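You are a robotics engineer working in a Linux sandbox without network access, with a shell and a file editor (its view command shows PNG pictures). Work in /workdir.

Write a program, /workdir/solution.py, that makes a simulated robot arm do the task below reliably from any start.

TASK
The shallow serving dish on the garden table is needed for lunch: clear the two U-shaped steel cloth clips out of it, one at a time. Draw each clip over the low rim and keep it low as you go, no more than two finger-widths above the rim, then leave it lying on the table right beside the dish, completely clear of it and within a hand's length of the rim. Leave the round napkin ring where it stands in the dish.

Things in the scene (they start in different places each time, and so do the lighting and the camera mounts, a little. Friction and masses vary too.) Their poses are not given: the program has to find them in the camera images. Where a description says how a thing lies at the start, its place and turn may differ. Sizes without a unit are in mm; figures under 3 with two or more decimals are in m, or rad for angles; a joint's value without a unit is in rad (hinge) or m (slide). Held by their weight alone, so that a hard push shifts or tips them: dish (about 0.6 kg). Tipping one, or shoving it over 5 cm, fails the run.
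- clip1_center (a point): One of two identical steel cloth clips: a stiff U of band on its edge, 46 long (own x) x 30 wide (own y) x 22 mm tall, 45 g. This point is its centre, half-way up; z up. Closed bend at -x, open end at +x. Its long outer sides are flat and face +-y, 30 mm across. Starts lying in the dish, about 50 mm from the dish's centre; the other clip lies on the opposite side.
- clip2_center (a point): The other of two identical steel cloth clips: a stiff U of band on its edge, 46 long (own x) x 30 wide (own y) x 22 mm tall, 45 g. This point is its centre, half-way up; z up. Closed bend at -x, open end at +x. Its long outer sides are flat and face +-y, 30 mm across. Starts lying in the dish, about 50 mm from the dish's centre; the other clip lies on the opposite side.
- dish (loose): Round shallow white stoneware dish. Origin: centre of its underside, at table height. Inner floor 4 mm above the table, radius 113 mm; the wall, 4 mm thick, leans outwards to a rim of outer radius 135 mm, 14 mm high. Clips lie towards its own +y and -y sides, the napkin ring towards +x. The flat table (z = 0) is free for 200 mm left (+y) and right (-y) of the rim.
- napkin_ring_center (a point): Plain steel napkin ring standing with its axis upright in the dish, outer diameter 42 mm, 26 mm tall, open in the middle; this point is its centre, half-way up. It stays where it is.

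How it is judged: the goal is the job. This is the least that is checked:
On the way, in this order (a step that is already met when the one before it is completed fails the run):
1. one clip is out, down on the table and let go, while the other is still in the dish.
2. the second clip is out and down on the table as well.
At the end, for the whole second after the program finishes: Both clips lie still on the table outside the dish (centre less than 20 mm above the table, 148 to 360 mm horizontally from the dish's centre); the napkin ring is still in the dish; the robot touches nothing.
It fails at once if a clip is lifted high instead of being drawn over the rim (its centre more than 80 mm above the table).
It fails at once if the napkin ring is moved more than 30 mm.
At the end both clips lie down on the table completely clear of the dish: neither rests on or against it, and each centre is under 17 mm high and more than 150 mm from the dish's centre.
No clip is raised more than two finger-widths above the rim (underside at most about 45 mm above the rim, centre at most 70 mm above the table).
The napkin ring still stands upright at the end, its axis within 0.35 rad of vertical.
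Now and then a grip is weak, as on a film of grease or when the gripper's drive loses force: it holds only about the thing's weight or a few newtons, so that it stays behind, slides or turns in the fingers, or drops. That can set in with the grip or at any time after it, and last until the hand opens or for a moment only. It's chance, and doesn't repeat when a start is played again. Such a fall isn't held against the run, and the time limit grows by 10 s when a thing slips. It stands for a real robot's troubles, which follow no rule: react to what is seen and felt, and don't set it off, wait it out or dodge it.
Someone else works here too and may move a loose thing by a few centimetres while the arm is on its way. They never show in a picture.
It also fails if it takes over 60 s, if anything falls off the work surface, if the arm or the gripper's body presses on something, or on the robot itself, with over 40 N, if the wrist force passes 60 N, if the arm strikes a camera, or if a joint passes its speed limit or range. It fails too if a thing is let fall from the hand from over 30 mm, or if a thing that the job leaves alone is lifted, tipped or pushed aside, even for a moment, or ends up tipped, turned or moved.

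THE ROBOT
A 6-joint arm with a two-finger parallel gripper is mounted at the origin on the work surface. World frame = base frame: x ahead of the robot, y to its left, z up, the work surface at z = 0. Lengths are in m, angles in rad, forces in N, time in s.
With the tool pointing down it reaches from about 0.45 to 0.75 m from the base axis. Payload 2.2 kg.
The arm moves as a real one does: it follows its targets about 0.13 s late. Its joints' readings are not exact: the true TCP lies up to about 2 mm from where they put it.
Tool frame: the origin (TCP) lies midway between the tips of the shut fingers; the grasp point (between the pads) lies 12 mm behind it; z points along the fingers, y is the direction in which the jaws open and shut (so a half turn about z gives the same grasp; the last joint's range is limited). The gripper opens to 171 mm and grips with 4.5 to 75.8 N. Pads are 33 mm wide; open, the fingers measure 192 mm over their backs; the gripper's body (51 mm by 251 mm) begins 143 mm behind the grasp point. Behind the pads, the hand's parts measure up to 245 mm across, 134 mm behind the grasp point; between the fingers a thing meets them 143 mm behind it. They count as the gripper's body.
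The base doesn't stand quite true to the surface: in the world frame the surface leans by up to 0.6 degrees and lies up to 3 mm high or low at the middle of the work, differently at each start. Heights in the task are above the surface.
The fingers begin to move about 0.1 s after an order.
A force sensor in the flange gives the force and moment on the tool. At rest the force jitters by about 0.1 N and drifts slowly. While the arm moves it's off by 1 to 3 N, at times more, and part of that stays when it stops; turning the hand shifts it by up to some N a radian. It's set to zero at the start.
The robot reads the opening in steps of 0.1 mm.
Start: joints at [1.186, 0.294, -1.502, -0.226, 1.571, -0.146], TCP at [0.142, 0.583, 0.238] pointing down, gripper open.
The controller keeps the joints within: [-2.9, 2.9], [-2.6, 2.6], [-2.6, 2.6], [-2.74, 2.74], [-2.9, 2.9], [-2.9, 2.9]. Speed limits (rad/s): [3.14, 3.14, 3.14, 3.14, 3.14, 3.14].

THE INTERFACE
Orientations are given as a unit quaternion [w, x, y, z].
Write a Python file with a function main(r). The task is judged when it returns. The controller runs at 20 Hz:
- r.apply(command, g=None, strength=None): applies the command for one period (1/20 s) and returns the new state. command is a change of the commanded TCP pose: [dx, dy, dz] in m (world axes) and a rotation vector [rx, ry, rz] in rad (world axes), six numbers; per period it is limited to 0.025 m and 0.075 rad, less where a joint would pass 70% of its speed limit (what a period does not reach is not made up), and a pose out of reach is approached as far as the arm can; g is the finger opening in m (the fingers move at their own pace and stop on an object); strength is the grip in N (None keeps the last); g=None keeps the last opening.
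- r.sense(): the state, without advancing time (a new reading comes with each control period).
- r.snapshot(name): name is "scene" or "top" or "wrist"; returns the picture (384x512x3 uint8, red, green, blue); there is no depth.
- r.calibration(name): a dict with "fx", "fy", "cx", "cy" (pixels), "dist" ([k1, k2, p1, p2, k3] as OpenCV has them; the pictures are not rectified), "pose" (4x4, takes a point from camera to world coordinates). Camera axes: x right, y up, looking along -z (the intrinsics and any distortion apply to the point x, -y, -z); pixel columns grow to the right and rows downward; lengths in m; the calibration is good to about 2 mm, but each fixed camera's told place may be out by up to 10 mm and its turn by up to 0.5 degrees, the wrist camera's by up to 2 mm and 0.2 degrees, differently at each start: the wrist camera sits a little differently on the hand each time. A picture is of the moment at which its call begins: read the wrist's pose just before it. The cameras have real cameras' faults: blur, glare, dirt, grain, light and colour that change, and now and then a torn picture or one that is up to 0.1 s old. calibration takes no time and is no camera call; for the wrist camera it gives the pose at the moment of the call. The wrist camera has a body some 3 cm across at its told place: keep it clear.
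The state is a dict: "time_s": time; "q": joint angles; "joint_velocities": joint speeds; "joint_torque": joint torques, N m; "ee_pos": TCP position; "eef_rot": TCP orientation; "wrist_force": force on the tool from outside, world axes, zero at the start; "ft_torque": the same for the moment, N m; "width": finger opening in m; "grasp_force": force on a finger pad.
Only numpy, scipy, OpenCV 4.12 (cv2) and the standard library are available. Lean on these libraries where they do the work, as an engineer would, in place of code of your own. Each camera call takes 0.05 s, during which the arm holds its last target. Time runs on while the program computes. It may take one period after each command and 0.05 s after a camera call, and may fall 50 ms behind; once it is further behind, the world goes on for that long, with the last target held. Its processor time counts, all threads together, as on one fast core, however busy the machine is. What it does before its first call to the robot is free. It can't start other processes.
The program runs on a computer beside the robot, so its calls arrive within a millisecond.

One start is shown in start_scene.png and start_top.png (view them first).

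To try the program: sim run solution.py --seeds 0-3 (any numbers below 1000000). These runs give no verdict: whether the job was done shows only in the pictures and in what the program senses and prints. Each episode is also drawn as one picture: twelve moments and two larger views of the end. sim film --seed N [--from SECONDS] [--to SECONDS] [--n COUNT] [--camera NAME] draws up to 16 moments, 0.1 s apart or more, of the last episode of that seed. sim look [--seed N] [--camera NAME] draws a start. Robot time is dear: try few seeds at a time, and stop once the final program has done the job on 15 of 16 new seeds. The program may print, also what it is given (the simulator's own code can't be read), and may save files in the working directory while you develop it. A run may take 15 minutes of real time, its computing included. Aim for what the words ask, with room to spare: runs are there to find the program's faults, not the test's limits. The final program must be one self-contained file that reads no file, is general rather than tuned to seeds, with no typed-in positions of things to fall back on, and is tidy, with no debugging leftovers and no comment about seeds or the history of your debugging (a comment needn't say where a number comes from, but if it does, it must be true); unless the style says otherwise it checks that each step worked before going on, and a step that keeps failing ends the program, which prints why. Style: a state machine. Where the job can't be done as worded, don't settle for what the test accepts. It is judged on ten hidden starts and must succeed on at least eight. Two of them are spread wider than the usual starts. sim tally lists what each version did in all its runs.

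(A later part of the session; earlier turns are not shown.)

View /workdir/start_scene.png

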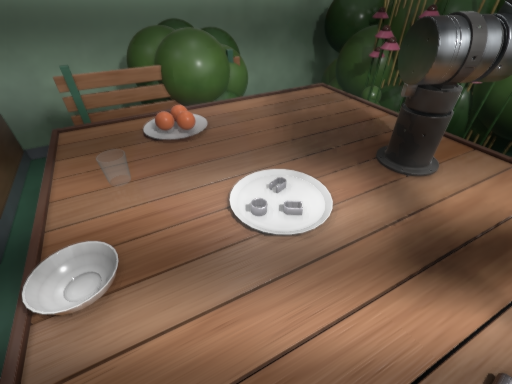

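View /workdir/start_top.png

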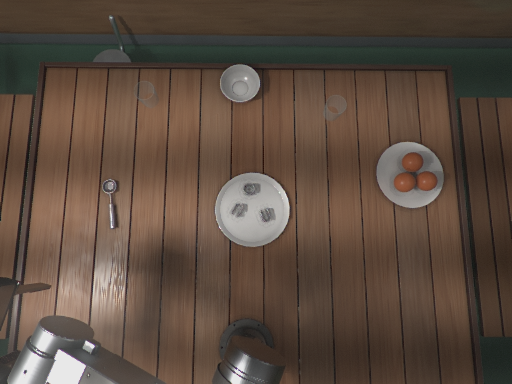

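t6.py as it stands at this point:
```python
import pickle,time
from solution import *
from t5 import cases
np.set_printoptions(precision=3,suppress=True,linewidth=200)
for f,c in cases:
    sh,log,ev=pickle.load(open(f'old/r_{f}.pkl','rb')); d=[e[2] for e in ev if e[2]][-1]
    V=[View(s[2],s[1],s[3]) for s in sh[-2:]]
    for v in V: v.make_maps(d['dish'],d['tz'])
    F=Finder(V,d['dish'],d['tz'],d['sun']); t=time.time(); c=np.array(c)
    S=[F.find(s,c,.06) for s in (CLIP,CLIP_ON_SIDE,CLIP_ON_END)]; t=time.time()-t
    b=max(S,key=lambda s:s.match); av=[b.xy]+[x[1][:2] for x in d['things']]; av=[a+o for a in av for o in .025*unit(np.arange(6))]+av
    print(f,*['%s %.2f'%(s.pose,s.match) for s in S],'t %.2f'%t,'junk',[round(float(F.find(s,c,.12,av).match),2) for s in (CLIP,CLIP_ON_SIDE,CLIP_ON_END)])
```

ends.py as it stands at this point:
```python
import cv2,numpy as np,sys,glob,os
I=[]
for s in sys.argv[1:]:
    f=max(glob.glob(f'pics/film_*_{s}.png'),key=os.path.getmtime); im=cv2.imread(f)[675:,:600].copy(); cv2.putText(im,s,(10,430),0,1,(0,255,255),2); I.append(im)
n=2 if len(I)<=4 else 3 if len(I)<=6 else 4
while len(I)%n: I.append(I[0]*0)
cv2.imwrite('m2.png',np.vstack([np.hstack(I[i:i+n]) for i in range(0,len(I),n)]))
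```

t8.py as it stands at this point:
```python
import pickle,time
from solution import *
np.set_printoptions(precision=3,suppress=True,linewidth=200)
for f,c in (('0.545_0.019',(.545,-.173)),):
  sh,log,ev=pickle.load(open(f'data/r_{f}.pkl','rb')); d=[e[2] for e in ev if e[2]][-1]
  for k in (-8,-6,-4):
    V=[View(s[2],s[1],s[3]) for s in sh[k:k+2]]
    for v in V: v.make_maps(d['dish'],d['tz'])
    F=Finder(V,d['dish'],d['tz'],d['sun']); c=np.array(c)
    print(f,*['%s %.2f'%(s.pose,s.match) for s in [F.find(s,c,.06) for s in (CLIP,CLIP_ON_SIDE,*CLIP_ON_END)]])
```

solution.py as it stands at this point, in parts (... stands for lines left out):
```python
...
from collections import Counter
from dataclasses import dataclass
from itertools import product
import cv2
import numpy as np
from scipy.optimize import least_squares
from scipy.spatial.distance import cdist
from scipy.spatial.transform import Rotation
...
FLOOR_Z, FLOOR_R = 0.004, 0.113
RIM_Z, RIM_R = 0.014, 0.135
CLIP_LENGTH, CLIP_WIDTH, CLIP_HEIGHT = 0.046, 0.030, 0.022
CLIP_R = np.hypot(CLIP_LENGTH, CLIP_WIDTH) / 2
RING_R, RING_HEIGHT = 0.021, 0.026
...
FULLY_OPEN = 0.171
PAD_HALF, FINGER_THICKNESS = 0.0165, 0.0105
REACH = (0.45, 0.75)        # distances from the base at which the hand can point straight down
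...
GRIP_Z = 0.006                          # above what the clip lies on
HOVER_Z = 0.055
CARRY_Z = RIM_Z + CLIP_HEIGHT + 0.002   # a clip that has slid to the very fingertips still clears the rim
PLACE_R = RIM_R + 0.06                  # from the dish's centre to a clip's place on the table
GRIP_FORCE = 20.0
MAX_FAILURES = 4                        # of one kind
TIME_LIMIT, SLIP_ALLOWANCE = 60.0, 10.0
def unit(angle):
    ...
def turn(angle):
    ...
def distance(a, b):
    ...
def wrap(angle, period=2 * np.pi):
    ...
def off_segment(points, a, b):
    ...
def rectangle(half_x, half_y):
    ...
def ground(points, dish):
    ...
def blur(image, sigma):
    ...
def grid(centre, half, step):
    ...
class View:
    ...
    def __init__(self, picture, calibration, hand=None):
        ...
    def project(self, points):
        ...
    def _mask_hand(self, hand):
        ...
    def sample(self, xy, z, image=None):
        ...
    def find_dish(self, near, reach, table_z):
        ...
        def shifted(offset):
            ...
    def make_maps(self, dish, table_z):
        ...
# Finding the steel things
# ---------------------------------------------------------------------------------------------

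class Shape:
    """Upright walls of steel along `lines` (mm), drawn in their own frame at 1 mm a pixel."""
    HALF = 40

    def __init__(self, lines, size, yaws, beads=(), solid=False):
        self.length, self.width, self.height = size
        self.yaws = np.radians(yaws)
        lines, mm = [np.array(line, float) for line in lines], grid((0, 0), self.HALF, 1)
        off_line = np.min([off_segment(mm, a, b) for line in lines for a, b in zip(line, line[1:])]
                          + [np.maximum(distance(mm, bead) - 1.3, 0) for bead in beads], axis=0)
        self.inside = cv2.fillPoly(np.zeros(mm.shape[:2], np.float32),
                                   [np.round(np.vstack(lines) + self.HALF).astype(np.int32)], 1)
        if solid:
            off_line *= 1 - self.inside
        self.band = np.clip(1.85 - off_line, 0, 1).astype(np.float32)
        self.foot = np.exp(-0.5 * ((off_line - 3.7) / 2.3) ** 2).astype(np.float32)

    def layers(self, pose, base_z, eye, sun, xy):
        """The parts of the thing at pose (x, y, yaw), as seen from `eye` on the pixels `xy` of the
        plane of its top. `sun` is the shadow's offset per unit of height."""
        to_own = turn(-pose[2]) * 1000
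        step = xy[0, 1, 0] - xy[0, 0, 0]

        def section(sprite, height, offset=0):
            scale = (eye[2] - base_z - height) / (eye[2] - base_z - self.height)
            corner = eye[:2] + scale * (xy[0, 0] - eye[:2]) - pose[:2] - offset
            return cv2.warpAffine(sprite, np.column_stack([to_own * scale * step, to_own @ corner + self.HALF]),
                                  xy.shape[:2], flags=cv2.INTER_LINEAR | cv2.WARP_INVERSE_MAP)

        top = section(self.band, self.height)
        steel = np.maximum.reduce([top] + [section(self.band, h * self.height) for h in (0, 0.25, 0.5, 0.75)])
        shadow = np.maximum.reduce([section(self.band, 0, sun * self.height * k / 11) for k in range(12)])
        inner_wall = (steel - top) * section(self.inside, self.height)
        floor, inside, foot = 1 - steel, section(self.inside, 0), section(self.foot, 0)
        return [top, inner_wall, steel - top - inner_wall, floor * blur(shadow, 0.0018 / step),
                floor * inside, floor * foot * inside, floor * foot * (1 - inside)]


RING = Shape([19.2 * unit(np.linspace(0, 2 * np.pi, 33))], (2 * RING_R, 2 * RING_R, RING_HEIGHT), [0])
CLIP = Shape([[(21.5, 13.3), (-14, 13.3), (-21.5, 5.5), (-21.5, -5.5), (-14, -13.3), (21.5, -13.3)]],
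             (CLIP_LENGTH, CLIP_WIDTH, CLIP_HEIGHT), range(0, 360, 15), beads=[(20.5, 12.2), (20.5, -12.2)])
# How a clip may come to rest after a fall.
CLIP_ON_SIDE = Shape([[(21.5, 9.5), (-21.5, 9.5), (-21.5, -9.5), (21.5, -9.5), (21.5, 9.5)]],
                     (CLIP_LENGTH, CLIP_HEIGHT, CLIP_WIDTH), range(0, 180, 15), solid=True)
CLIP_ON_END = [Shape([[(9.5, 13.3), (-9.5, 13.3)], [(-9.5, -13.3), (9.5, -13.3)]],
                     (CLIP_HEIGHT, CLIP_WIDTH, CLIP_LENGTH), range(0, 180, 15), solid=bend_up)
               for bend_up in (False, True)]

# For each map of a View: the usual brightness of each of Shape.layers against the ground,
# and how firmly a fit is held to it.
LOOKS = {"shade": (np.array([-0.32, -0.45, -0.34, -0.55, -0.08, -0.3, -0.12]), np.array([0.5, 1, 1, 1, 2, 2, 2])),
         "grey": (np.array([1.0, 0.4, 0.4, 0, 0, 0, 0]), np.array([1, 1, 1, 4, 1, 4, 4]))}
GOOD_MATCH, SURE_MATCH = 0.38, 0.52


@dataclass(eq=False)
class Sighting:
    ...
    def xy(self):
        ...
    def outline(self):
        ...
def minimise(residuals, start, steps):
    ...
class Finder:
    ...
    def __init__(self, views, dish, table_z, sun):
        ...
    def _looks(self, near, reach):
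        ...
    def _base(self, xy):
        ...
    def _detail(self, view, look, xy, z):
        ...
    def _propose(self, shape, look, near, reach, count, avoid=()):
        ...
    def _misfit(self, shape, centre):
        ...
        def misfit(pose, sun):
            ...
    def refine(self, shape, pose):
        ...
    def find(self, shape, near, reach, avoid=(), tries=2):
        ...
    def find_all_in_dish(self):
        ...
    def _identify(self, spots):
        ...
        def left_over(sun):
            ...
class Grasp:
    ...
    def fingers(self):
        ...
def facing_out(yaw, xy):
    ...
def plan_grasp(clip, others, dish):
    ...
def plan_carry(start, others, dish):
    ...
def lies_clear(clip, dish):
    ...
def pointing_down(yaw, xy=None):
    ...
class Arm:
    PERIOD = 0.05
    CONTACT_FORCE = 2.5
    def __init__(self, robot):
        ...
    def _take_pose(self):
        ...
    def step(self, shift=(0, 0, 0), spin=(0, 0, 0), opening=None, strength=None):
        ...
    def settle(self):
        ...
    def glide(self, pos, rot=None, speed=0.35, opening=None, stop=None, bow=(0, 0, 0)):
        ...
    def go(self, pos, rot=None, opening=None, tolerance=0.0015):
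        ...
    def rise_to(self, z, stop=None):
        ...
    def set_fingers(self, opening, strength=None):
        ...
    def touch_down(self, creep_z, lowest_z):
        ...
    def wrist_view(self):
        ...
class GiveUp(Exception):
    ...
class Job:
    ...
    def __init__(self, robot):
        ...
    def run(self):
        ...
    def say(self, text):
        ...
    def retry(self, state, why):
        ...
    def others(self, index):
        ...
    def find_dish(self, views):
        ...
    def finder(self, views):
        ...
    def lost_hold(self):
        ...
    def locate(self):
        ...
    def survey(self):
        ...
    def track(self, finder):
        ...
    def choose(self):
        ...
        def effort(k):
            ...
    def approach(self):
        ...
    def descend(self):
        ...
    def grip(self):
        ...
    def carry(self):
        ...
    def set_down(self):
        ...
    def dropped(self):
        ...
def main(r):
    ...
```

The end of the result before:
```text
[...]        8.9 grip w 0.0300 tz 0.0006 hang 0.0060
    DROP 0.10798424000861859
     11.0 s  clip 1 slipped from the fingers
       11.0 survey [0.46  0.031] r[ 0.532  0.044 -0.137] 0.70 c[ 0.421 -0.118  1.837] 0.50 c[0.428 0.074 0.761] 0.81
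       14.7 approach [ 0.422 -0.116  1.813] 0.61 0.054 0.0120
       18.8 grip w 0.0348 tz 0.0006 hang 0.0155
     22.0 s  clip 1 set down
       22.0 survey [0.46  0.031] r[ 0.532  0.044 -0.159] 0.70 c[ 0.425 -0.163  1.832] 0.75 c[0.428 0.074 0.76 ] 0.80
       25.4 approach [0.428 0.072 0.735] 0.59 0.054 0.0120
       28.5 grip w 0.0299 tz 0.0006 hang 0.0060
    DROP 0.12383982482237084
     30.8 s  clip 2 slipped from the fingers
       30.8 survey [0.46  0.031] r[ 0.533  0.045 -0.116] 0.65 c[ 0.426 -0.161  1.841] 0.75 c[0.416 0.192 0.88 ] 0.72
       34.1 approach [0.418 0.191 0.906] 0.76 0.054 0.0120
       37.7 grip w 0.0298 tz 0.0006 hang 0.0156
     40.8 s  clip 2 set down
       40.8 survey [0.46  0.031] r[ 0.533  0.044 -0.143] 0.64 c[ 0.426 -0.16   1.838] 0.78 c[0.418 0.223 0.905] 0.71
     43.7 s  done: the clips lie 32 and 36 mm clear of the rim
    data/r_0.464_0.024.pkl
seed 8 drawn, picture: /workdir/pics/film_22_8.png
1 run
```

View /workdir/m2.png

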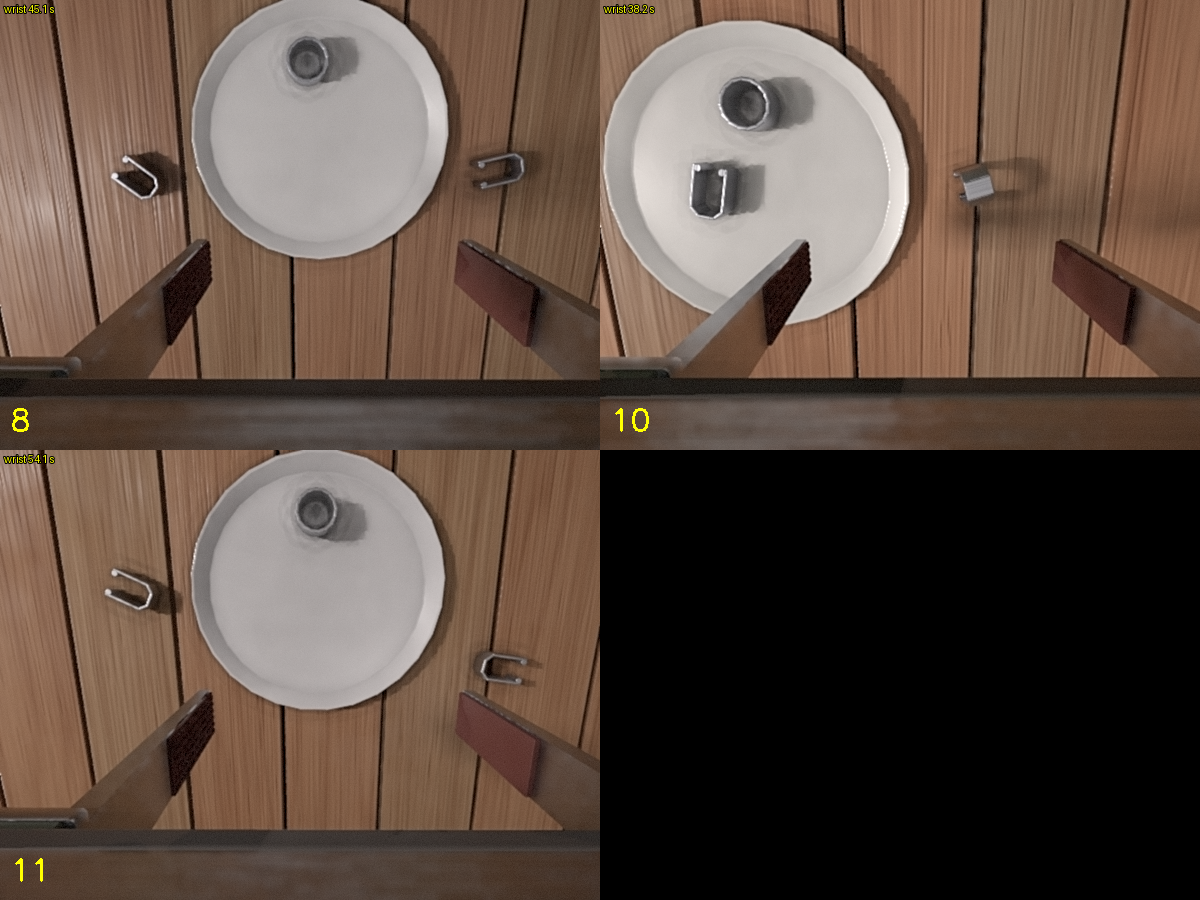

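```bash
cd /workdir; python3 - <<'E'
s=open('solution.py').read()
def rep(a,b):
    global s
    assert s.count(a)==1,a
    s=s.replace(a,b)
rep('''        if solid:
            off_line *= 1 - self.inside
        self.band = np.clip(1.85 - off_line, 0, 1).astype(np.float32)
''','''        self.band = np.clip(1.85 - off_line, 0, 1).astype(np.float32)
        self.top = np.maximum(self.band, self.inside * roofed)
''')
rep("beads=(), solid=False","beads=(), roofed=False"); rep("solid=True","roofed=True"); rep("solid=bend_up","roofed=bend_up")
rep("top = section(self.band, self.height)","top = section(self.top, self.height)")
rep("section(self.band, 0, sun * self.height * k / 11)","section(self.top, 0, sun * self.height * k / 11)")
open('solution.py','w').write(s)
E
python3 t8.py; sed -i 's/CLIP_ON_END)/*CLIP_ON_END)/g' t6.py; python3 t6.py
cat > t9.py <<'E'
import pickle
from solution import *
sh,log,ev=pickle.load(open(f'data/r_0.545_0.019.pkl','rb')); d=[e[2] for e in ev if e[2]][-1]; o=[]
for s in sh[-4:]:
    v=View(s[2],s[1],s[3]); v.make_maps(d['dish'],d['tz']); F=Finder([v],d['dish'],d['tz'],d['sun']); r=F.find(CLIP_ON_END[1],np.array((.545,-.173)),.04); print(r.pose,r.match)
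    xy=grid(r.xy,.05,.0005); o.append(np.vstack([v.sample(xy,.048,v.maps['grey'])[0],np.tensordot(LOOKS['grey'][0],r.shape.layers(r.pose,.002,v.eye,F.sun,xy),1)]))
cv2.imwrite('m.png',np.clip(np.hstack(o)*190+50,0,255).astype('u1'))
E
python3 t9.py
```

View /workdir/m.png

```text
0.545_0.019 [ 0.527 -0.187  1.931] 0.13 [ 0.547 -0.179  1.829] 0.25 [ 0.527 -0.176  2.097] 0.14 [ 0.547 -0.163  2.132] 0.34
0.545_0.019 [ 0.527 -0.187  1.965] 0.13 [ 0.547 -0.181  1.829] 0.22 [ 0.549 -0.187  0.242] 0.25 [ 0.545 -0.163  0.247] 0.35
0.545_0.019 [ 0.527 -0.186  1.924] 0.12 [ 0.547 -0.179  1.834] 0.23 [ 0.548 -0.189  0.188] 0.29 [ 0.548 -0.163  2.127] 0.35
0.452_0.151 [ 0.497 -0.047  3.882] 0.76 [ 0.483 -0.029  0.76 ] 0.12 [ 0.499 -0.03   0.778] 0.17 [ 0.487 -0.041  0.786] 0.16 t 1.00 junk [0.22, 0.13, 0.14, 0.04]
0.452_0.151 [0.374 0.319 4.573] 0.70 [0.396 0.309 1.415] 0.15 [0.373 0.331 1.586] 0.33 [0.378 0.318 2.399] 0.15 t 0.67 junk [0.29, 0.18, 0.07, 0.03]
0.504_-0.024 [0.463 0.169 5.285] 0.61 [0.483 0.172 2.083] 0.09 [0.469 0.159 2.252] 0.28 [0.472 0.148 2.138] 0.10 t 1.19 junk [0.13, 0.15, 0.07, 0.06]
0.504_-0.024 [ 0.426 -0.196  2.892] 0.71 [ 0.432 -0.179  2.618] 0.07 [ 0.422 -0.18   2.873] 0.31 [ 0.421 -0.18   2.875] 0.16 t 1.06 junk [0.23, 0.2, 0.15, 0.0]
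0.464_0.024 [ 0.421 -0.119  1.929] 0.46 [ 0.419 -0.116  1.984] 0.44 [ 0.428 -0.111  2.925] 0.18 [ 0.424 -0.115  0.475] 0.27 t 1.18 junk [0.21, 0.13, 0.0, -0.02]
0.600_0.023 [0.512 0.164 2.182] 0.53 [0.504 0.164 0.529] 0.10 [0.518 0.155 2.39 ] 0.30 [0.513 0.162 2.184] 0.26 t 0.95 junk [-0.06, -0.01, 0.0, -0.01]
0.600_0.023 [ 0.535 -0.143  0.251] 0.51 [ 0.537 -0.143  0.265] 0.58 [ 0.549 -0.127  0.251] 0.21 [ 0.549 -0.127  0.196] 0.30 t 1.05 junk [0.24, 0.22, 0.1, 0.07]
0.545_0.019 [ 0.542 -0.165  5.146] 0.68 [ 0.525 -0.125  2.042] 0.06 [ 0.547 -0.181  2.113] 0.42 [ 0.543 -0.163  2.11 ] 0.07 t 1.03 junk [0.26, 0.24, 0.18, -0.03]
0.545_0.019 [0.518 0.199 3.613] 0.51 [0.517 0.196 0.385] 0.54 [0.516 0.179 0.505] 0.12 [0.517 0.188 2.101] 0.12 t 1.10 junk [0.06, 0.12, 0.12, 0.06]
0.441_-0.101 [ 0.381 -0.249  5.023] 0.75 [ 0.414 -0.207 -0.181] 0.17 [ 0.387 -0.232  2.067] 0.24 [ 0.386 -0.226  1.841] 0.12 t 1.18 junk [0.22, 0.16, 0.12, 0.01]
[ 0.54739542 -0.16547521  1.87542187] 0.4791411880026525
[ 0.54732642 -0.16275053  2.16643913] 0.3614107462877054
[ 0.54688782 -0.16254764  2.14410166] 0.3521239538865124
[ 0.54773679 -0.16433012  2.04220275] 0.43506199996735173
```

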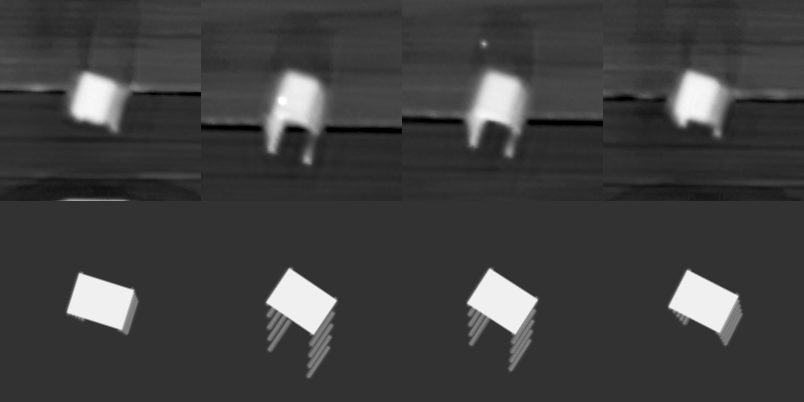

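```bash
cd /workdir; python3 - <<'E'
s=open('solution.py').read()
def rep(a,b):
    global s
    assert s.count(a)==1,a
    s=s.replace(a,b)
i=s.index("CLIP_ON_END = [");j=s.index("\n# For each map")
s=s[:i]+'''CLIP_ON_END = [Shape([[(9.5, leg), (-9.5, leg)], [(-9.5, -leg), (9.5, -leg)]],
                     (CLIP_HEIGHT, CLIP_WIDTH, CLIP_LENGTH), range(0, 180, 15), roofed=bend_up)
               for leg, bend_up in ((13.3, False), (11, True))]
'''+s[j:]
rep("[section(self.band, h * self.height) for h in (0, 0.25, 0.5, 0.75)]","[section(self.band, h) for h in np.arange(0, self.height, 0.005)]")
open('solution.py','w').write(s)
E
python3 t8.py; rm data/r_*; cat solution.py tail.py > dev.py; sim run dev.py --seeds 20-27; python3 ends.py 20 21 22 23 24 25 26 27
```

View /workdir/m2.png

```text
0.545_0.019 [ 0.527 -0.186  1.927] 0.13 [ 0.547 -0.179  1.843] 0.21 [ 0.549 -0.188  0.16 ] 0.24 [ 0.546 -0.165  2.003] 0.54
0.545_0.019 [ 0.527 -0.186  1.967] 0.13 [ 0.555 -0.167  0.278] 0.19 [ 0.549 -0.187  0.18 ] 0.26 [ 0.546 -0.164  2.036] 0.52
0.545_0.019 [ 0.527 -0.186  1.929] 0.12 [ 0.547 -0.179  1.839] 0.20 [ 0.549 -0.188  0.153] 0.25 [ 0.546 -0.165  1.894] 0.55
seed 20: ran (28.44 s, 0.84 s of it while the program computed)
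  peaks (forces smoothed over 0.04 s; joint_speed as a share of its limit): {'wrist_N': 8.62, 'joint_speed': 0.48}
  printed:
       0.1 survey [ 0.492 -0.065] r[ 0.561 -0.083  0.085] 0.77 c[ 0.486 -0.047  2.108] 0.81 c[ 0.456 -0.127  2.434] 0.64
       4.6 approach [ 0.457 -0.126  2.428] 0.60 0.054 0.0120
       8.4 grip w 0.0302 tz 0.0017 hang 0.0060
     12.6 s  clip 2 set down
       12.6 survey [ 0.492 -0.065] r[ 0.561 -0.083  0.115] 0.74 c[ 0.485 -0.046  2.071] 0.78 c[ 0.414 -0.243  2.41 ] 0.76
       15.6 approach [ 0.488 -0.047  2.108] 0.77 0.054 0.0120
       19.1 grip w 0.0300 tz 0.0017 hang 0.0060
     23.9 s  clip 1 set down
       23.9 survey [ 0.492 -0.065] r[ 0.562 -0.083  0.116] 0.64 c[0.451 0.127 2.1  ] 0.73 c[ 0.414 -0.243  2.419] 0.70
     27.0 s  done: the clips lie 35 and 38 mm clear of the rim
    data/r_0.493_-0.075.pkl
seed 21: ran (29.73 s, 1.53 s of it while the program computed)
  peaks (forces smoothed over 0.04 s; joint_speed as a share of its limit): {'wrist_N': 7.88, 'joint_speed': 0.39}
  printed:
       0.1 survey [0.506 0.08 ] r[ 0.549  0.019 -0.28 ] 0.76 c[0.449 0.06  6.105] 0.58 c[0.508 0.116 1.68 ] 0.79
       4.2 approach [0.509 0.114 1.716] 0.75 0.054 0.0120
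       9.1 grip w 0.0300 tz 0.0021 hang 0.0060
     13.7 s  clip 2 set down
       13.7 survey [0.507 0.08 ] r[ 0.55   0.019 -0.361] 0.72 c[0.449 0.061 6.112] 0.76 c[0.505 0.275 1.706] 0.47
       18.2 approach [0.45  0.061 6.094] 0.70 0.054 0.0120
       21.2 grip w 0.0299 tz 0.0021 hang 0.0060
     25.8 s  clip 1 set down
       25.8 survey [0.507 0.08 ] r[ 0.549  0.02  -0.21 ] 0.71 c[ 0.47  -0.111  6.105] 0.76 c[0.505 0.274 1.718] 0.46
     28.3 s  done: the clips lie 44 and 35 mm clear of the rim
    data/r_0.518_0.088.pkl
seed 22: ran (29.12 s, 1.02 s of it while the program computed)
  peaks (forces smoothed over 0.04 s; joint_speed as a share of its limit): {'wrist_N': 7.24, 'joint_speed': 0.48}
  printed:
       0.1 survey [ 0.51  -0.164] r[ 0.577 -0.174 -0.122] 0.71 c[ 0.516 -0.109  4.984] 0.74 c[ 0.516 -0.22   5.913] 0.72
       5.0 approach [ 0.517 -0.221  5.923] 0.75 0.054 0.0120
       9.0 grip w 0.0301 tz 0.0001 hang 0.0060
     13.3 s  clip 2 set down
       13.3 survey [ 0.51  -0.164] r[ 0.576 -0.174 -0.122] 0.58 c[ 0.515 -0.109  4.966] 0.65 c[ 0.513 -0.359  5.909] 0.71
       16.2 approach [ 0.518 -0.11   4.987] 0.75 0.054 0.0120
       19.9 grip w 0.0300 tz 0.0001 hang 0.0060
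     24.3 s  clip 1 set down
       24.3 survey [ 0.51  -0.164] r[ 0.577 -0.174 -0.125] 0.68 c[0.551 0.028 5.032] 0.67 c[ 0.514 -0.358  5.907] 0.72
     27.7 s  done: the clips lie 33 and 37 mm clear of the rim
    data/r_0.510_-0.169.pkl
seed 23: ran (36.48 s, 1.73 s of it while the program computed)
  peaks (forces smoothed over 0.04 s; joint_speed as a share of its limit): {'wrist_N': 31.0, 'joint_speed': 0.42}
  printed:
       0.1 survey [ 0.569 -0.029] r[ 0.626 -0.05  -0.027] 0.71 c[ 0.545 -0.059  0.969] 0.63 c[0.575 0.033 3.646] 0.72
       4.7 approach [0.573 0.031 3.761] 0.47 0.054 0.0120
       8.6 grip w 0.0304 tz 0.0037 hang 0.0060
     13.0 s  clip 2 set down
       13.0 survey [ 0.57  -0.029] r[ 0.627 -0.05  -0.029] 0.56 c[ 0.548 -0.059  0.998] 0.50 c[0.569 0.165 3.753] 0.67
       16.2 approach [ 0.546 -0.06   0.947] 0.61 0.054 0.0120
       19.6 grip w 0.0299 tz 0.0037 hang 0.0060
     20.6 s  clip 1 slipped from the fingers
       20.6 survey [ 0.569 -0.029] r[ 0.627 -0.05  -0.071] 0.69 c[ 0.544 -0.058  0.959] 0.66 c[0.568 0.164 3.757] 0.60
       23.6 approach [ 0.545 -0.06   0.953] 0.60 0.054 0.0120
       26.9 grip w 0.0299 tz 0.0037 hang 0.0060
     32.0 s  clip 1 set down
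       32.0 survey [ 0.57  -0.029] r[ 0.626 -0.049  0.007] 0.66 c[ 0.492 -0.207  0.96 ] 0.77 c[0.568 0.164 3.756] 0.63
     35.1 s  done: the clips lie 34 and 33 mm clear of the rim
    data/r_0.573_-0.037.pkl
seed 24: ran (17.15 s, 1.2 s of it while the program computed)
  peaks (forces smoothed over 0.04 s; joint_speed as a share of its limit): {'wrist_N': 2.1, 'joint_speed': 0.32}
  printed:
       0.1 survey [ 0.553 -0.065] r[ 0.59  -0.     0.057] 0.75 c[ 0.521 -0.091  5.016] 0.60 c[ 0.518 -0.016  2.816] 0.70
      5.9 s  the clip is not where it was seen
       4.9 approach [ 0.518 -0.016  2.816] 0.70 None
       6.0 survey [ 0.552 -0.065] r[ 0.59  -0.     0.102] 0.73 c[ 0.521 -0.092  5.017] 0.55 c[ 0.517 -0.016  2.818] 0.63
      9.3 s  the clip is not where it was seen
       8.1 approach [ 0.517 -0.016  2.818] 0.63 None
       9.3 survey [ 0.552 -0.065] r[ 0.59 -0.    0.12] 0.76 c[ 0.521 -0.092  5.017] 0.58 c[ 0.518 -0.016  2.815] 0.72
     12.4 s  the clip is not where it was seen
       11.3 approach [ 0.518 -0.016  2.815] 0.72 None
       12.5 survey [ 0.552 -0.065] r[ 0.59  -0.     0.112] 0.73 c[ 0.521 -0.092  5.016] 0.56 c[ 0.517 -0.016  2.813] 0.62
     15.8 s  the clip is not where it was seen
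     15.8 s  giving up: the clip is not where it was seen, 4 times
    data/r_0.545_-0.056.pkl
seed 25: ran (27.75 s, 1.05 s of it while the program computed)
  peaks (forces smoothed over 0.04 s; joint_speed as a share of its limit): {'wrist_N': 5.73, 'joint_speed': 0.47}
  printed:
       0.1 survey [ 0.559 -0.075] r[ 0.638 -0.082  0.048] 0.72 c[ 0.556 -0.134  2.954] 0.71 c[ 0.513 -0.044  2.125] 0.74
       4.9 approach [ 0.555 -0.135  2.964] 0.65 0.054 0.0120
       8.5 grip w 0.0300 tz 0.0015 hang 0.0060
     12.8 s  clip 1 set down
       12.8 survey [ 0.559 -0.074] r[ 0.637 -0.082  0.136] 0.70 c[ 0.56  -0.267  2.975] 0.66 c[ 0.512 -0.044  2.153] 0.73
       15.5 approach [ 0.515 -0.045  2.152] 0.51 0.054 0.0120
       18.9 grip w 0.0300 tz 0.0015 hang 0.0060
     23.3 s  clip 2 set down
       23.3 survey [ 0.559 -0.074] r[ 0.637 -0.082  0.078] 0.71 c[ 0.561 -0.266  2.991] 0.63 c[0.481 0.106 2.167] 0.80
     26.4 s  done: the clips lie 40 and 36 mm clear of the rim
    data/r_0.553_-0.078.pkl
seed 26: ran (39.73 s, 1.43 s of it while the program computed)
  peaks (forces smoothed over 0.04 s; joint_speed as a share of its limit): {'wrist_N': 7.29, 'joint_speed': 0.48}
  printed:
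       0.1 survey [ 0.519 -0.166] r[ 0.593 -0.169  0.16 ] 0.66 c[ 0.484 -0.21   4.924] 0.63 c[ 0.514 -0.131  4.821] 0.72
       5.1 approach [ 0.488 -0.209  4.969] 0.62 0.054 0.0120
       9.9 grip w 0.0300 tz -0.0007 hang 0.0060
     14.2 s  clip 1 set down
       14.2 survey [ 0.519 -0.165] r[ 0.594 -0.169  0.225] 0.64 c[ 0.442 -0.345  4.956] 0.76 c[ 0.514 -0.131  4.821] 0.71
       17.8 approach [ 0.519 -0.131  4.863] 0.72 0.054 0.0120
       21.7 grip w 0.0300 tz -0.0007 hang 0.0060
     22.7 s  clip 2 slipped from the fingers
       22.7 survey [ 0.519 -0.165] r[ 0.594 -0.169  0.237] 0.67 c[ 0.442 -0.345  4.957] 0.70 c[ 0.515 -0.13   4.872] 0.75
       26.3 approach [ 0.518 -0.13   4.884] 0.72 0.054 0.0120
       30.1 grip w 0.0301 tz -0.0007 hang 0.0060
     34.7 s  clip 2 set down
       34.7 survey [ 0.519 -0.165] r[ 0.594 -0.169  0.208] 0.61 c[ 0.442 -0.345  4.957] 0.68 c[0.481 0.024 4.907] 0.69
     38.3 s  done: the clips lie 33 and 35 mm clear of the rim
    data/r_0.510_-0.164.pkl
seed 27: ran (29.89 s, 0.94 s of it while the program computed)
  peaks (forces smoothed over 0.04 s; joint_speed as a share of its limit): {'wrist_N': 7.35, 'joint_speed': 0.41}
  printed:
       0.1 survey [0.535 0.051] r[0.544 0.027 0.025] 0.69 c[0.478 0.061 4.445] 0.71 c[0.558 0.111 4.745] 0.77
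       4.4 approach [0.561 0.109 4.769] 0.78 0.054 0.0120
       8.9 grip w 0.0299 tz 0.0041 hang 0.0060
     13.1 s  clip 2 set down
       13.1 survey [0.536 0.051] r[0.545 0.027 0.082] 0.74 c[0.48  0.061 4.47 ] 0.63 c[0.615 0.229 4.792] 0.73
       17.0 approach [0.48  0.061 4.456] 0.73 0.054 0.0120
       20.6 grip w 0.0299 tz 0.0041 hang 0.0060
     25.1 s  clip 1 set down
       25.1 survey [0.536 0.051] r[0.545 0.028 0.06 ] 0.53 c[0.456 0.229 4.488] 0.73 c[0.615 0.229 4.813] 0.70
     28.5 s  done: the clips lie 32 and 32 mm clear of the rim
    data/r_0.545_0.047.pkl
seed 20 drawn, picture: /workdir/pics/film_30_20.png
seed 21 drawn, picture: /workdir/pics/film_30_21.png
seed 22 drawn, picture: /workdir/pics/film_30_22.png
seed 23 drawn, picture: /workdir/pics/film_30_23.png
seed 24 drawn, picture: /workdir/pics/film_30_24.png
seed 25 drawn, picture: /workdir/pics/film_30_25.png
seed 26 drawn, picture: /workdir/pics/film_30_26.png
seed 27 drawn, picture: /workdir/pics/film_30_27.png
8 run
```

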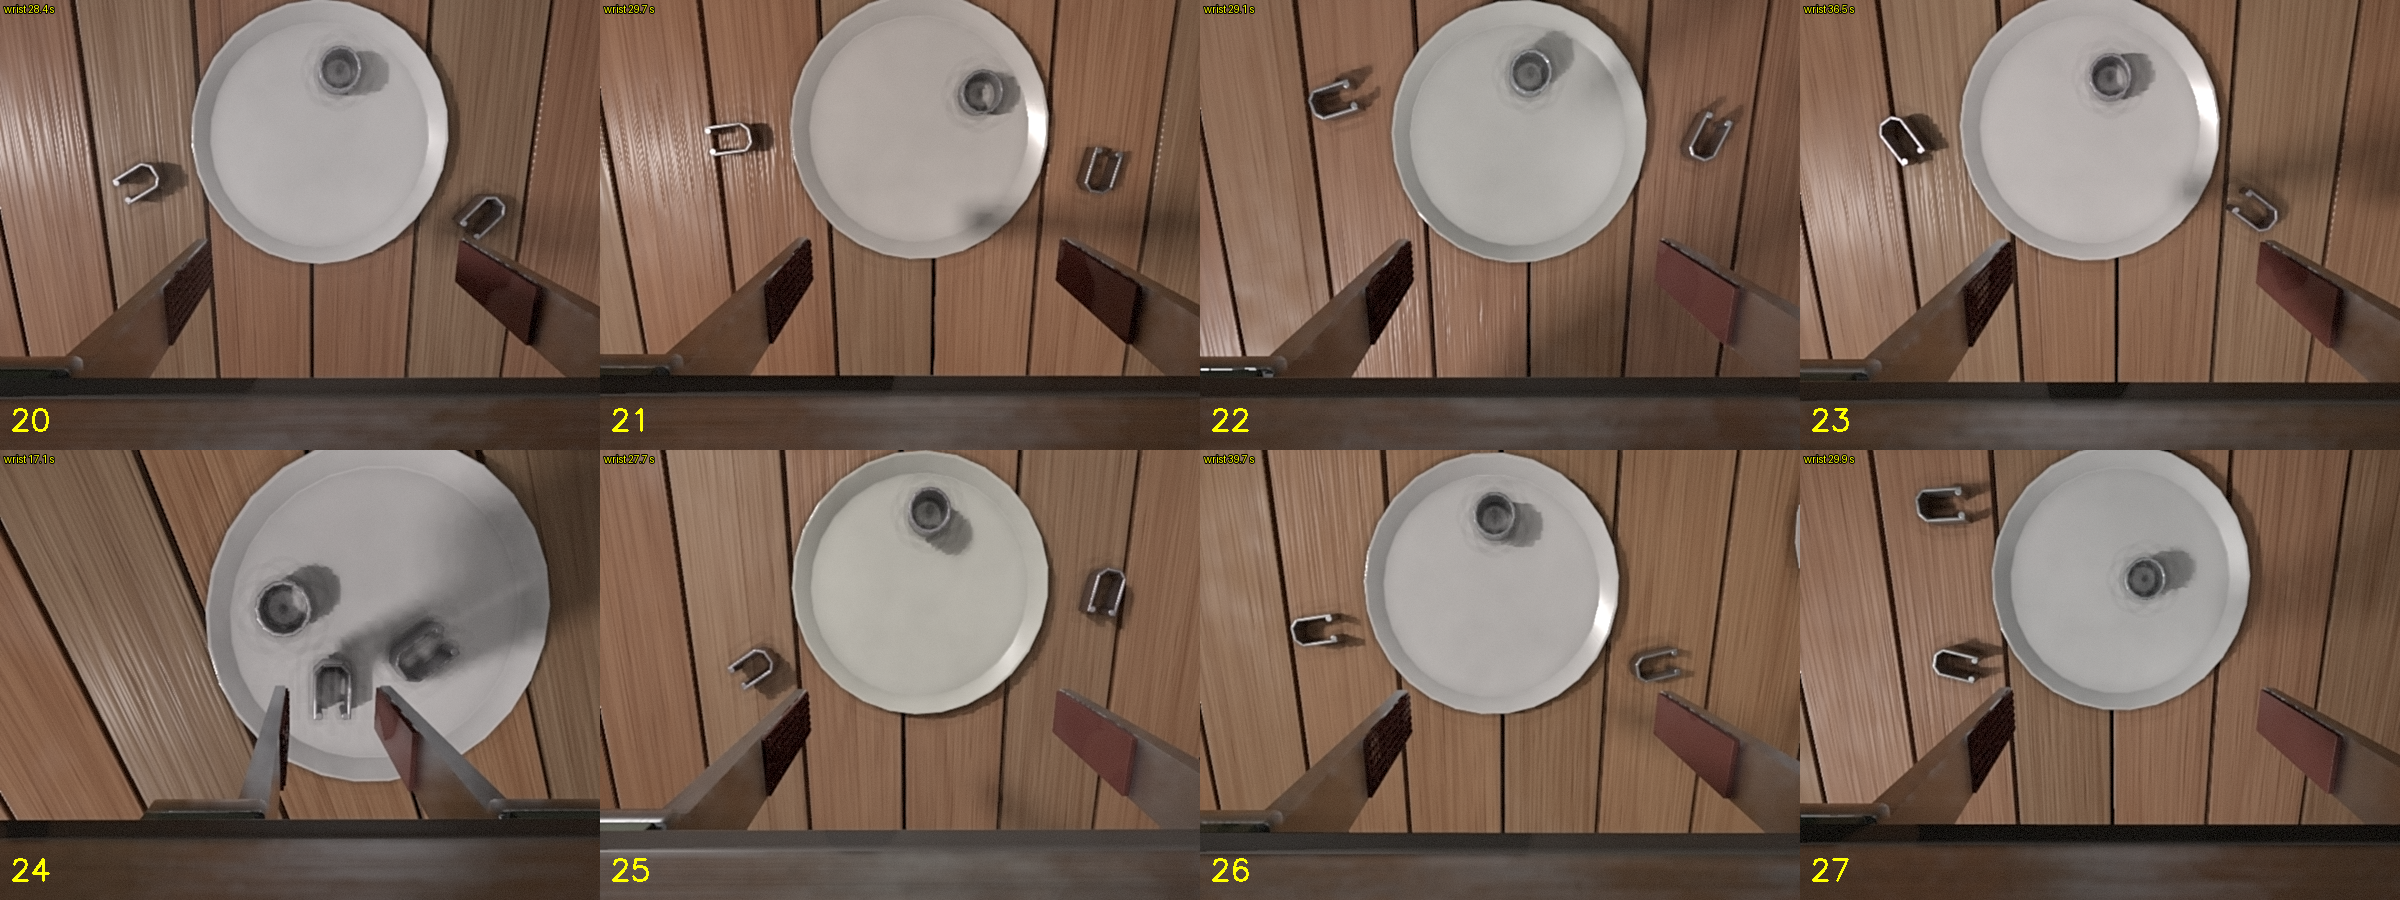

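```bash
cd /workdir; cat > t10.py <<'E'
import pickle,glob
from solution import *
np.set_printoptions(precision=3,suppress=True,linewidth=200)
o=[]
for f in sorted(glob.glob('data/r_*')):
  sh,log,ev=pickle.load(open(f,'rb')); last=None
  for s in sh:
    if ev[s[4]][1]!='approach' or s[4]==last: continue
    last=s[4]; e=ev[s[4]-1][2]; v=View(s[2],s[1],s[3]); v.make_maps(e['dish'],e['tz']); F=Finder([v],e['dish'],e['tz'],e['sun'])
    t=min(e['things'],key=lambda t:distance(t[1][:2],s[3]['ee_pos'][:2])); r=F.refine(CLIP,t[1]); g=F.find(CLIP,t[1][:2],.04)
    off=max(F.refine(CLIP,t[1]+np.append(.02*unit(a),0)).match for a in np.arange(6))
    print(f,t[1],'%.2f'%t[2],r.pose-t[1],'%.2f'%r.match,'find',g.pose-t[1],'%.2f'%g.match,'off %.2f'%off,[round(F.refine(RING if x[0]=='r' else CLIP,x[1]).match,2) for x in e['things']])
    o.append(v.sample(grid(r.xy,.06,.0005),.026)[0][...,::-1])
while len(o)%7:o.append(o[0]*0)
cv2.imwrite('m.png',np.vstack([np.hstack(o[i:i+7]) for i in range(0,len(o),7)]))
sh,log,ev=pickle.load(open('data/r_0.573_-0.037.pkl','rb'))
k=np.argmax([x[0]['wrist_force'][2] for x in log])
for x,c,g,n in log[k-8:k+8]: print(n,'%.2f z %.4f dz %.4f w %.4f gf %.1f'%(x['time_s'],x['ee_pos'][2],c[2],x['width'],x['grasp_force']),x['wrist_force'].round(1))
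for f,t0 in (('0.573_-0.037',19.8),('0.510_-0.164',21.9)):
  sh,log,ev=pickle.load(open(f'data/r_{f}.pkl','rb'))
  print([(round(x['ee_pos'][2],3),round(x['width'],3),round(x['grasp_force'],1)) for x,*_ in log if t0<x['time_s']<t0+1])
print([round(x['grasp_force'],1) for x,*_ in pickle.load(open('data/r_0.573_-0.037.pkl','rb'))[1] if 27<x['time_s']<32])
E
OMP_NUM_THREADS=1 python3 t10.py | sed 's/np.float64//g'
```

View /workdir/m.png

```text
data/r_0.493_-0.075.pkl [ 0.456 -0.127  2.434] 0.64 [ 0.     0.    -0.005] 0.60 find [ 0.     0.001 -0.013] 0.61 off 0.13 [(0.77), (0.78), (0.6)]
data/r_0.493_-0.075.pkl [ 0.485 -0.046  2.071] 0.78 [ 0.003 -0.001  0.04 ] 0.77 find [ 0.003 -0.     0.038] 0.77 off 0.37 [(0.8), (0.77), (0.78)]
data/r_0.510_-0.164.pkl [ 0.484 -0.21   4.924] 0.63 [0.003 0.001 0.046] 0.62 find [0.004 0.002 0.073] 0.63 off 0.37 [(0.73), (0.62), (0.0)]
data/r_0.510_-0.164.pkl [ 0.514 -0.131  4.821] 0.71 [0.004 0.    0.042] 0.72 find [0.004 0.001 0.037] 0.74 off 0.37 [(0.71), (0.0), (0.72)]
data/r_0.510_-0.164.pkl [ 0.515 -0.13   4.872] 0.75 [0.004 0.    0.012] 0.72 find [0.004 0.001 0.011] 0.74 off 0.39 [(0.72), (0.0), (0.72)]
data/r_0.510_-0.169.pkl [ 0.516 -0.22   5.913] 0.72 [ 0.    -0.001  0.01 ] 0.75 find [ 0.001 -0.001  0.013] 0.75 off 0.18 [(0.68), (0.78), (0.75)]
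data/r_0.510_-0.169.pkl [ 0.515 -0.109  4.966] 0.65 [ 0.003 -0.     0.02 ] 0.75 find [ 0.003 -0.     0.025] 0.75 off 0.26 [(0.6), (0.75), (0.0)]
data/r_0.518_0.088.pkl [0.508 0.116 1.68 ] 0.79 [ 0.001 -0.001  0.033] 0.75 find [ 0.001 -0.001  0.047] 0.75 off 0.23 [(0.0), (0.0), (0.75)]
data/r_0.518_0.088.pkl [0.449 0.061 6.112] 0.76 [0.001 0.001 0.001] 0.70 find [ 0.001  0.001 -0.   ] 0.69 off 0.21 [(0.78), (0.7), (0.49)]
data/r_0.545_-0.056.pkl [ 0.518 -0.016  2.816] 0.70 [ 0.003 -0.001  0.019] 0.46 find [ 0.003 -0.001  0.012] 0.46 off 0.16 [(0.81), (0.43), (0.46)]
data/r_0.545_-0.056.pkl [ 0.517 -0.016  2.818] 0.63 [ 0.003 -0.001  0.011] 0.40 find [ 0.003 -0.001  0.007] 0.40 off 0.14 [(0.8), (0.43), (0.4)]
data/r_0.545_-0.056.pkl [ 0.518 -0.016  2.815] 0.72 [ 0.002 -0.001 -0.001] 0.41 find [ 0.002 -0.001 -0.   ] 0.41 off 0.16 [(0.8), (0.44), (0.41)]
data/r_0.545_-0.056.pkl [ 0.517 -0.016  2.813] 0.62 [ 0.003 -0.001  0.008] 0.40 find [ 0.003 -0.001  0.014] 0.40 off 0.16 [(0.8), (0.46), (0.4)]
data/r_0.545_0.047.pkl [0.558 0.111 4.745] 0.77 [ 0.002 -0.002  0.021] 0.77 find [ 0.002 -0.002  0.017] 0.78 off 0.52 [(0.0), (0.64), (0.77)]
data/r_0.545_0.047.pkl [0.48  0.061 4.47 ] 0.63 [ 0.     0.001 -0.013] 0.73 find [ 0.     0.001 -0.018] 0.73 off 0.47 [(0.0), (0.73), (0.0)]
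data/r_0.553_-0.078.pkl [ 0.556 -0.134  2.954] 0.71 [-0.001 -0.001  0.011] 0.65 find [-0.001 -0.001  0.019] 0.65 off 0.29 [(0.77), (0.65), (0.0)]
data/r_0.553_-0.078.pkl [ 0.512 -0.044  2.153] 0.73 [ 0.003 -0.001 -0.001] 0.51 find [ 0.004 -0.001 -0.026] 0.53 off 0.22 [(0.74), (0.0), (0.51)]
data/r_0.573_-0.037.pkl [0.575 0.033 3.646] 0.72 [-0.002 -0.003  0.106] 0.47 find [-0.001 -0.003  0.076] 0.46 off 0.29 [(0.41), (0.0), (0.47)]
data/r_0.573_-0.037.pkl [ 0.548 -0.059  0.998] 0.50 [-0.001 -0.001 -0.051] 0.61 find [-0.001 -0.001 -0.046] 0.60 off 0.29 [(0.64), (0.61), (0.0)]
data/r_0.573_-0.037.pkl [ 0.544 -0.058  0.959] 0.66 [ 0.002 -0.002  0.   ] 0.59 find [ 0.002 -0.002 -0.005] 0.58 off 0.40 [(0.63), (0.59), (0.0)]
set_down 31.43 z 0.0060 dz -0.0004 w 0.0300 gf 7.9 [-0.  -2.1  1. ]
set_down 31.48 z 0.0056 dz -0.0004 w 0.0300 gf 7.9 [-0.2 -1.7  1. ]
set_down 31.52 z 0.0051 dz -0.0004 w 0.0300 gf 7.9 [ 0.  -2.1  1.1]
set_down 31.57 z 0.0047 dz -0.0004 w 0.0300 gf 7.9 [ 0.2 -2.1  1.4]
set_down 31.62 z 0.0044 dz -0.0002 w 0.0300 gf 10.1 [-1.  -1.4  4.3]
set_down 31.68 z 0.0044 dz 0.0012 w 0.0300 gf 8.6 [-0.6 -1.9  4.6]
set_down 31.73 z 0.0044 dz 0.0000 w 0.0300 gf 7.7 [ 0.1 -2.   3. ]
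set_down 31.77 z 0.0044 dz 0.0000 w 0.0300 gf 7.7 [ 0.1 -2.2  2.7]
set_down 31.82 z 0.0043 dz 0.0000 w 0.0326 gf 10.2 [-14.7   7.5  20.9]
set_down 31.88 z 0.0044 dz 0.0000 w 0.0376 gf 7.3 [-11.2   5.6  15.2]
set_down 31.93 z 0.0044 dz 0.0000 w 0.0435 gf 5.4 [-8.8  4.8 11.2]
set_down 31.98 z 0.0044 dz 0.0000 w 0.0476 gf 10.1 [-15.7   8.8  20.8]
set_down 32.02 z 0.0044 dz 0.0000 w 0.0491 gf 3.1 [-4.8  2.   7.1]
survey 32.08 z 0.0044 dz 0.0013 w 0.0496 gf 3.1 [-4.4  1.7  7. ]
survey 32.12 z 0.0044 dz 0.0034 w 0.0498 gf 2.6 [-3.   0.3  5.7]
survey 32.17 z 0.0047 dz 0.0051 w 0.0499 gf 0.0 [-0.2 -2.3 -0.6]
[((0.014), 0.034, 0.0), ((0.014), 0.03, 20.0), ((0.014), 0.03, 20.0), ((0.014), 0.03, 20.0), ((0.014), 0.03, 20.0), ((0.014), 0.03, 11.3), ((0.014), 0.03, 2.1), ((0.016), 0.03, 1.3), ((0.02), 0.03, 1.2), ((0.025), 0.03, 1.2), ((0.031), 0.027, 0.0), ((0.037), 0.014, 0.0), ((0.041), 0.005, 0.0), ((0.043), 0.002, 0.0), ((0.043), 0.001, 0.0), ((0.042), 0.0, 0.0), ((0.042), 0.0, 0.0), ((0.042), 0.0, 0.0), ((0.043), 0.0, 0.0)]
[((0.009), 0.046, 0.0), ((0.009), 0.04, 0.0), ((0.009), 0.034, 0.0), ((0.009), 0.03, 19.9), ((0.009), 0.03, 19.9), ((0.009), 0.03, 19.9), ((0.009), 0.03, 19.9), ((0.009), 0.03, 6.4), ((0.01), 0.03, 2.8), ((0.012), 0.03, 2.5), ((0.015), 0.03, 2.5), ((0.021), 0.03, 2.5), ((0.027), 0.024, 0.0), ((0.032), 0.011, 0.0), ((0.036), 0.004, 0.0), ((0.038), 0.001, 0.0), ((0.039), 0.0, 0.0), ((0.038), 0.0, 0.0), ((0.037), 0.0, 0.0), ((0.037), 0.0, 0.0)]
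[0.0, 0.0, 0.0, 0.0, 0.0, 20.0, 20.0, 20.0, 20.0, 20.0, 20.0, 20.0, 9.2, 8.0, 7.9, 7.9, 7.9, 7.9, 7.9, 7.9, 7.9, 7.9, 7.9, 7.9, 7.9, 7.9, 7.9, 7.9, 7.9, 7.9, 7.9, 7.9, 7.9, 7.9, 7.9, 7.9, 7.9, 7.9, 7.9, 7.9, 7.9, 7.9, 7.9, 7.9, 7.9, 7.9, 7.9, 7.9, 7.9, 7.9, 7.9, 7.9, 7.9, 7.9, 7.9, 7.9, 7.9, 7.9, 7.9, 7.9, 7.9, 7.9, 7.9, 7.9, 7.9, 7.9, 7.9, 7.9, 7.9, 7.9, 7.9, 7.9, 7.9, 7.9, 7.9, 7.9, 7.9, 7.9, 7.9, 7.9, 7.9, 7.9, 7.9, 7.9, 7.9, 7.9, 7.9, 7.9, 7.9, 7.9, 7.9, 10.1, 8.6, 7.7, 7.7, 10.2, 7.3, 5.4, 10.1]
[ WARN:0@8.421] global loadsave.cpp:1063 imwrite_ Unsupported depth image for selected encoder is fallbacked to CV_8U.
```

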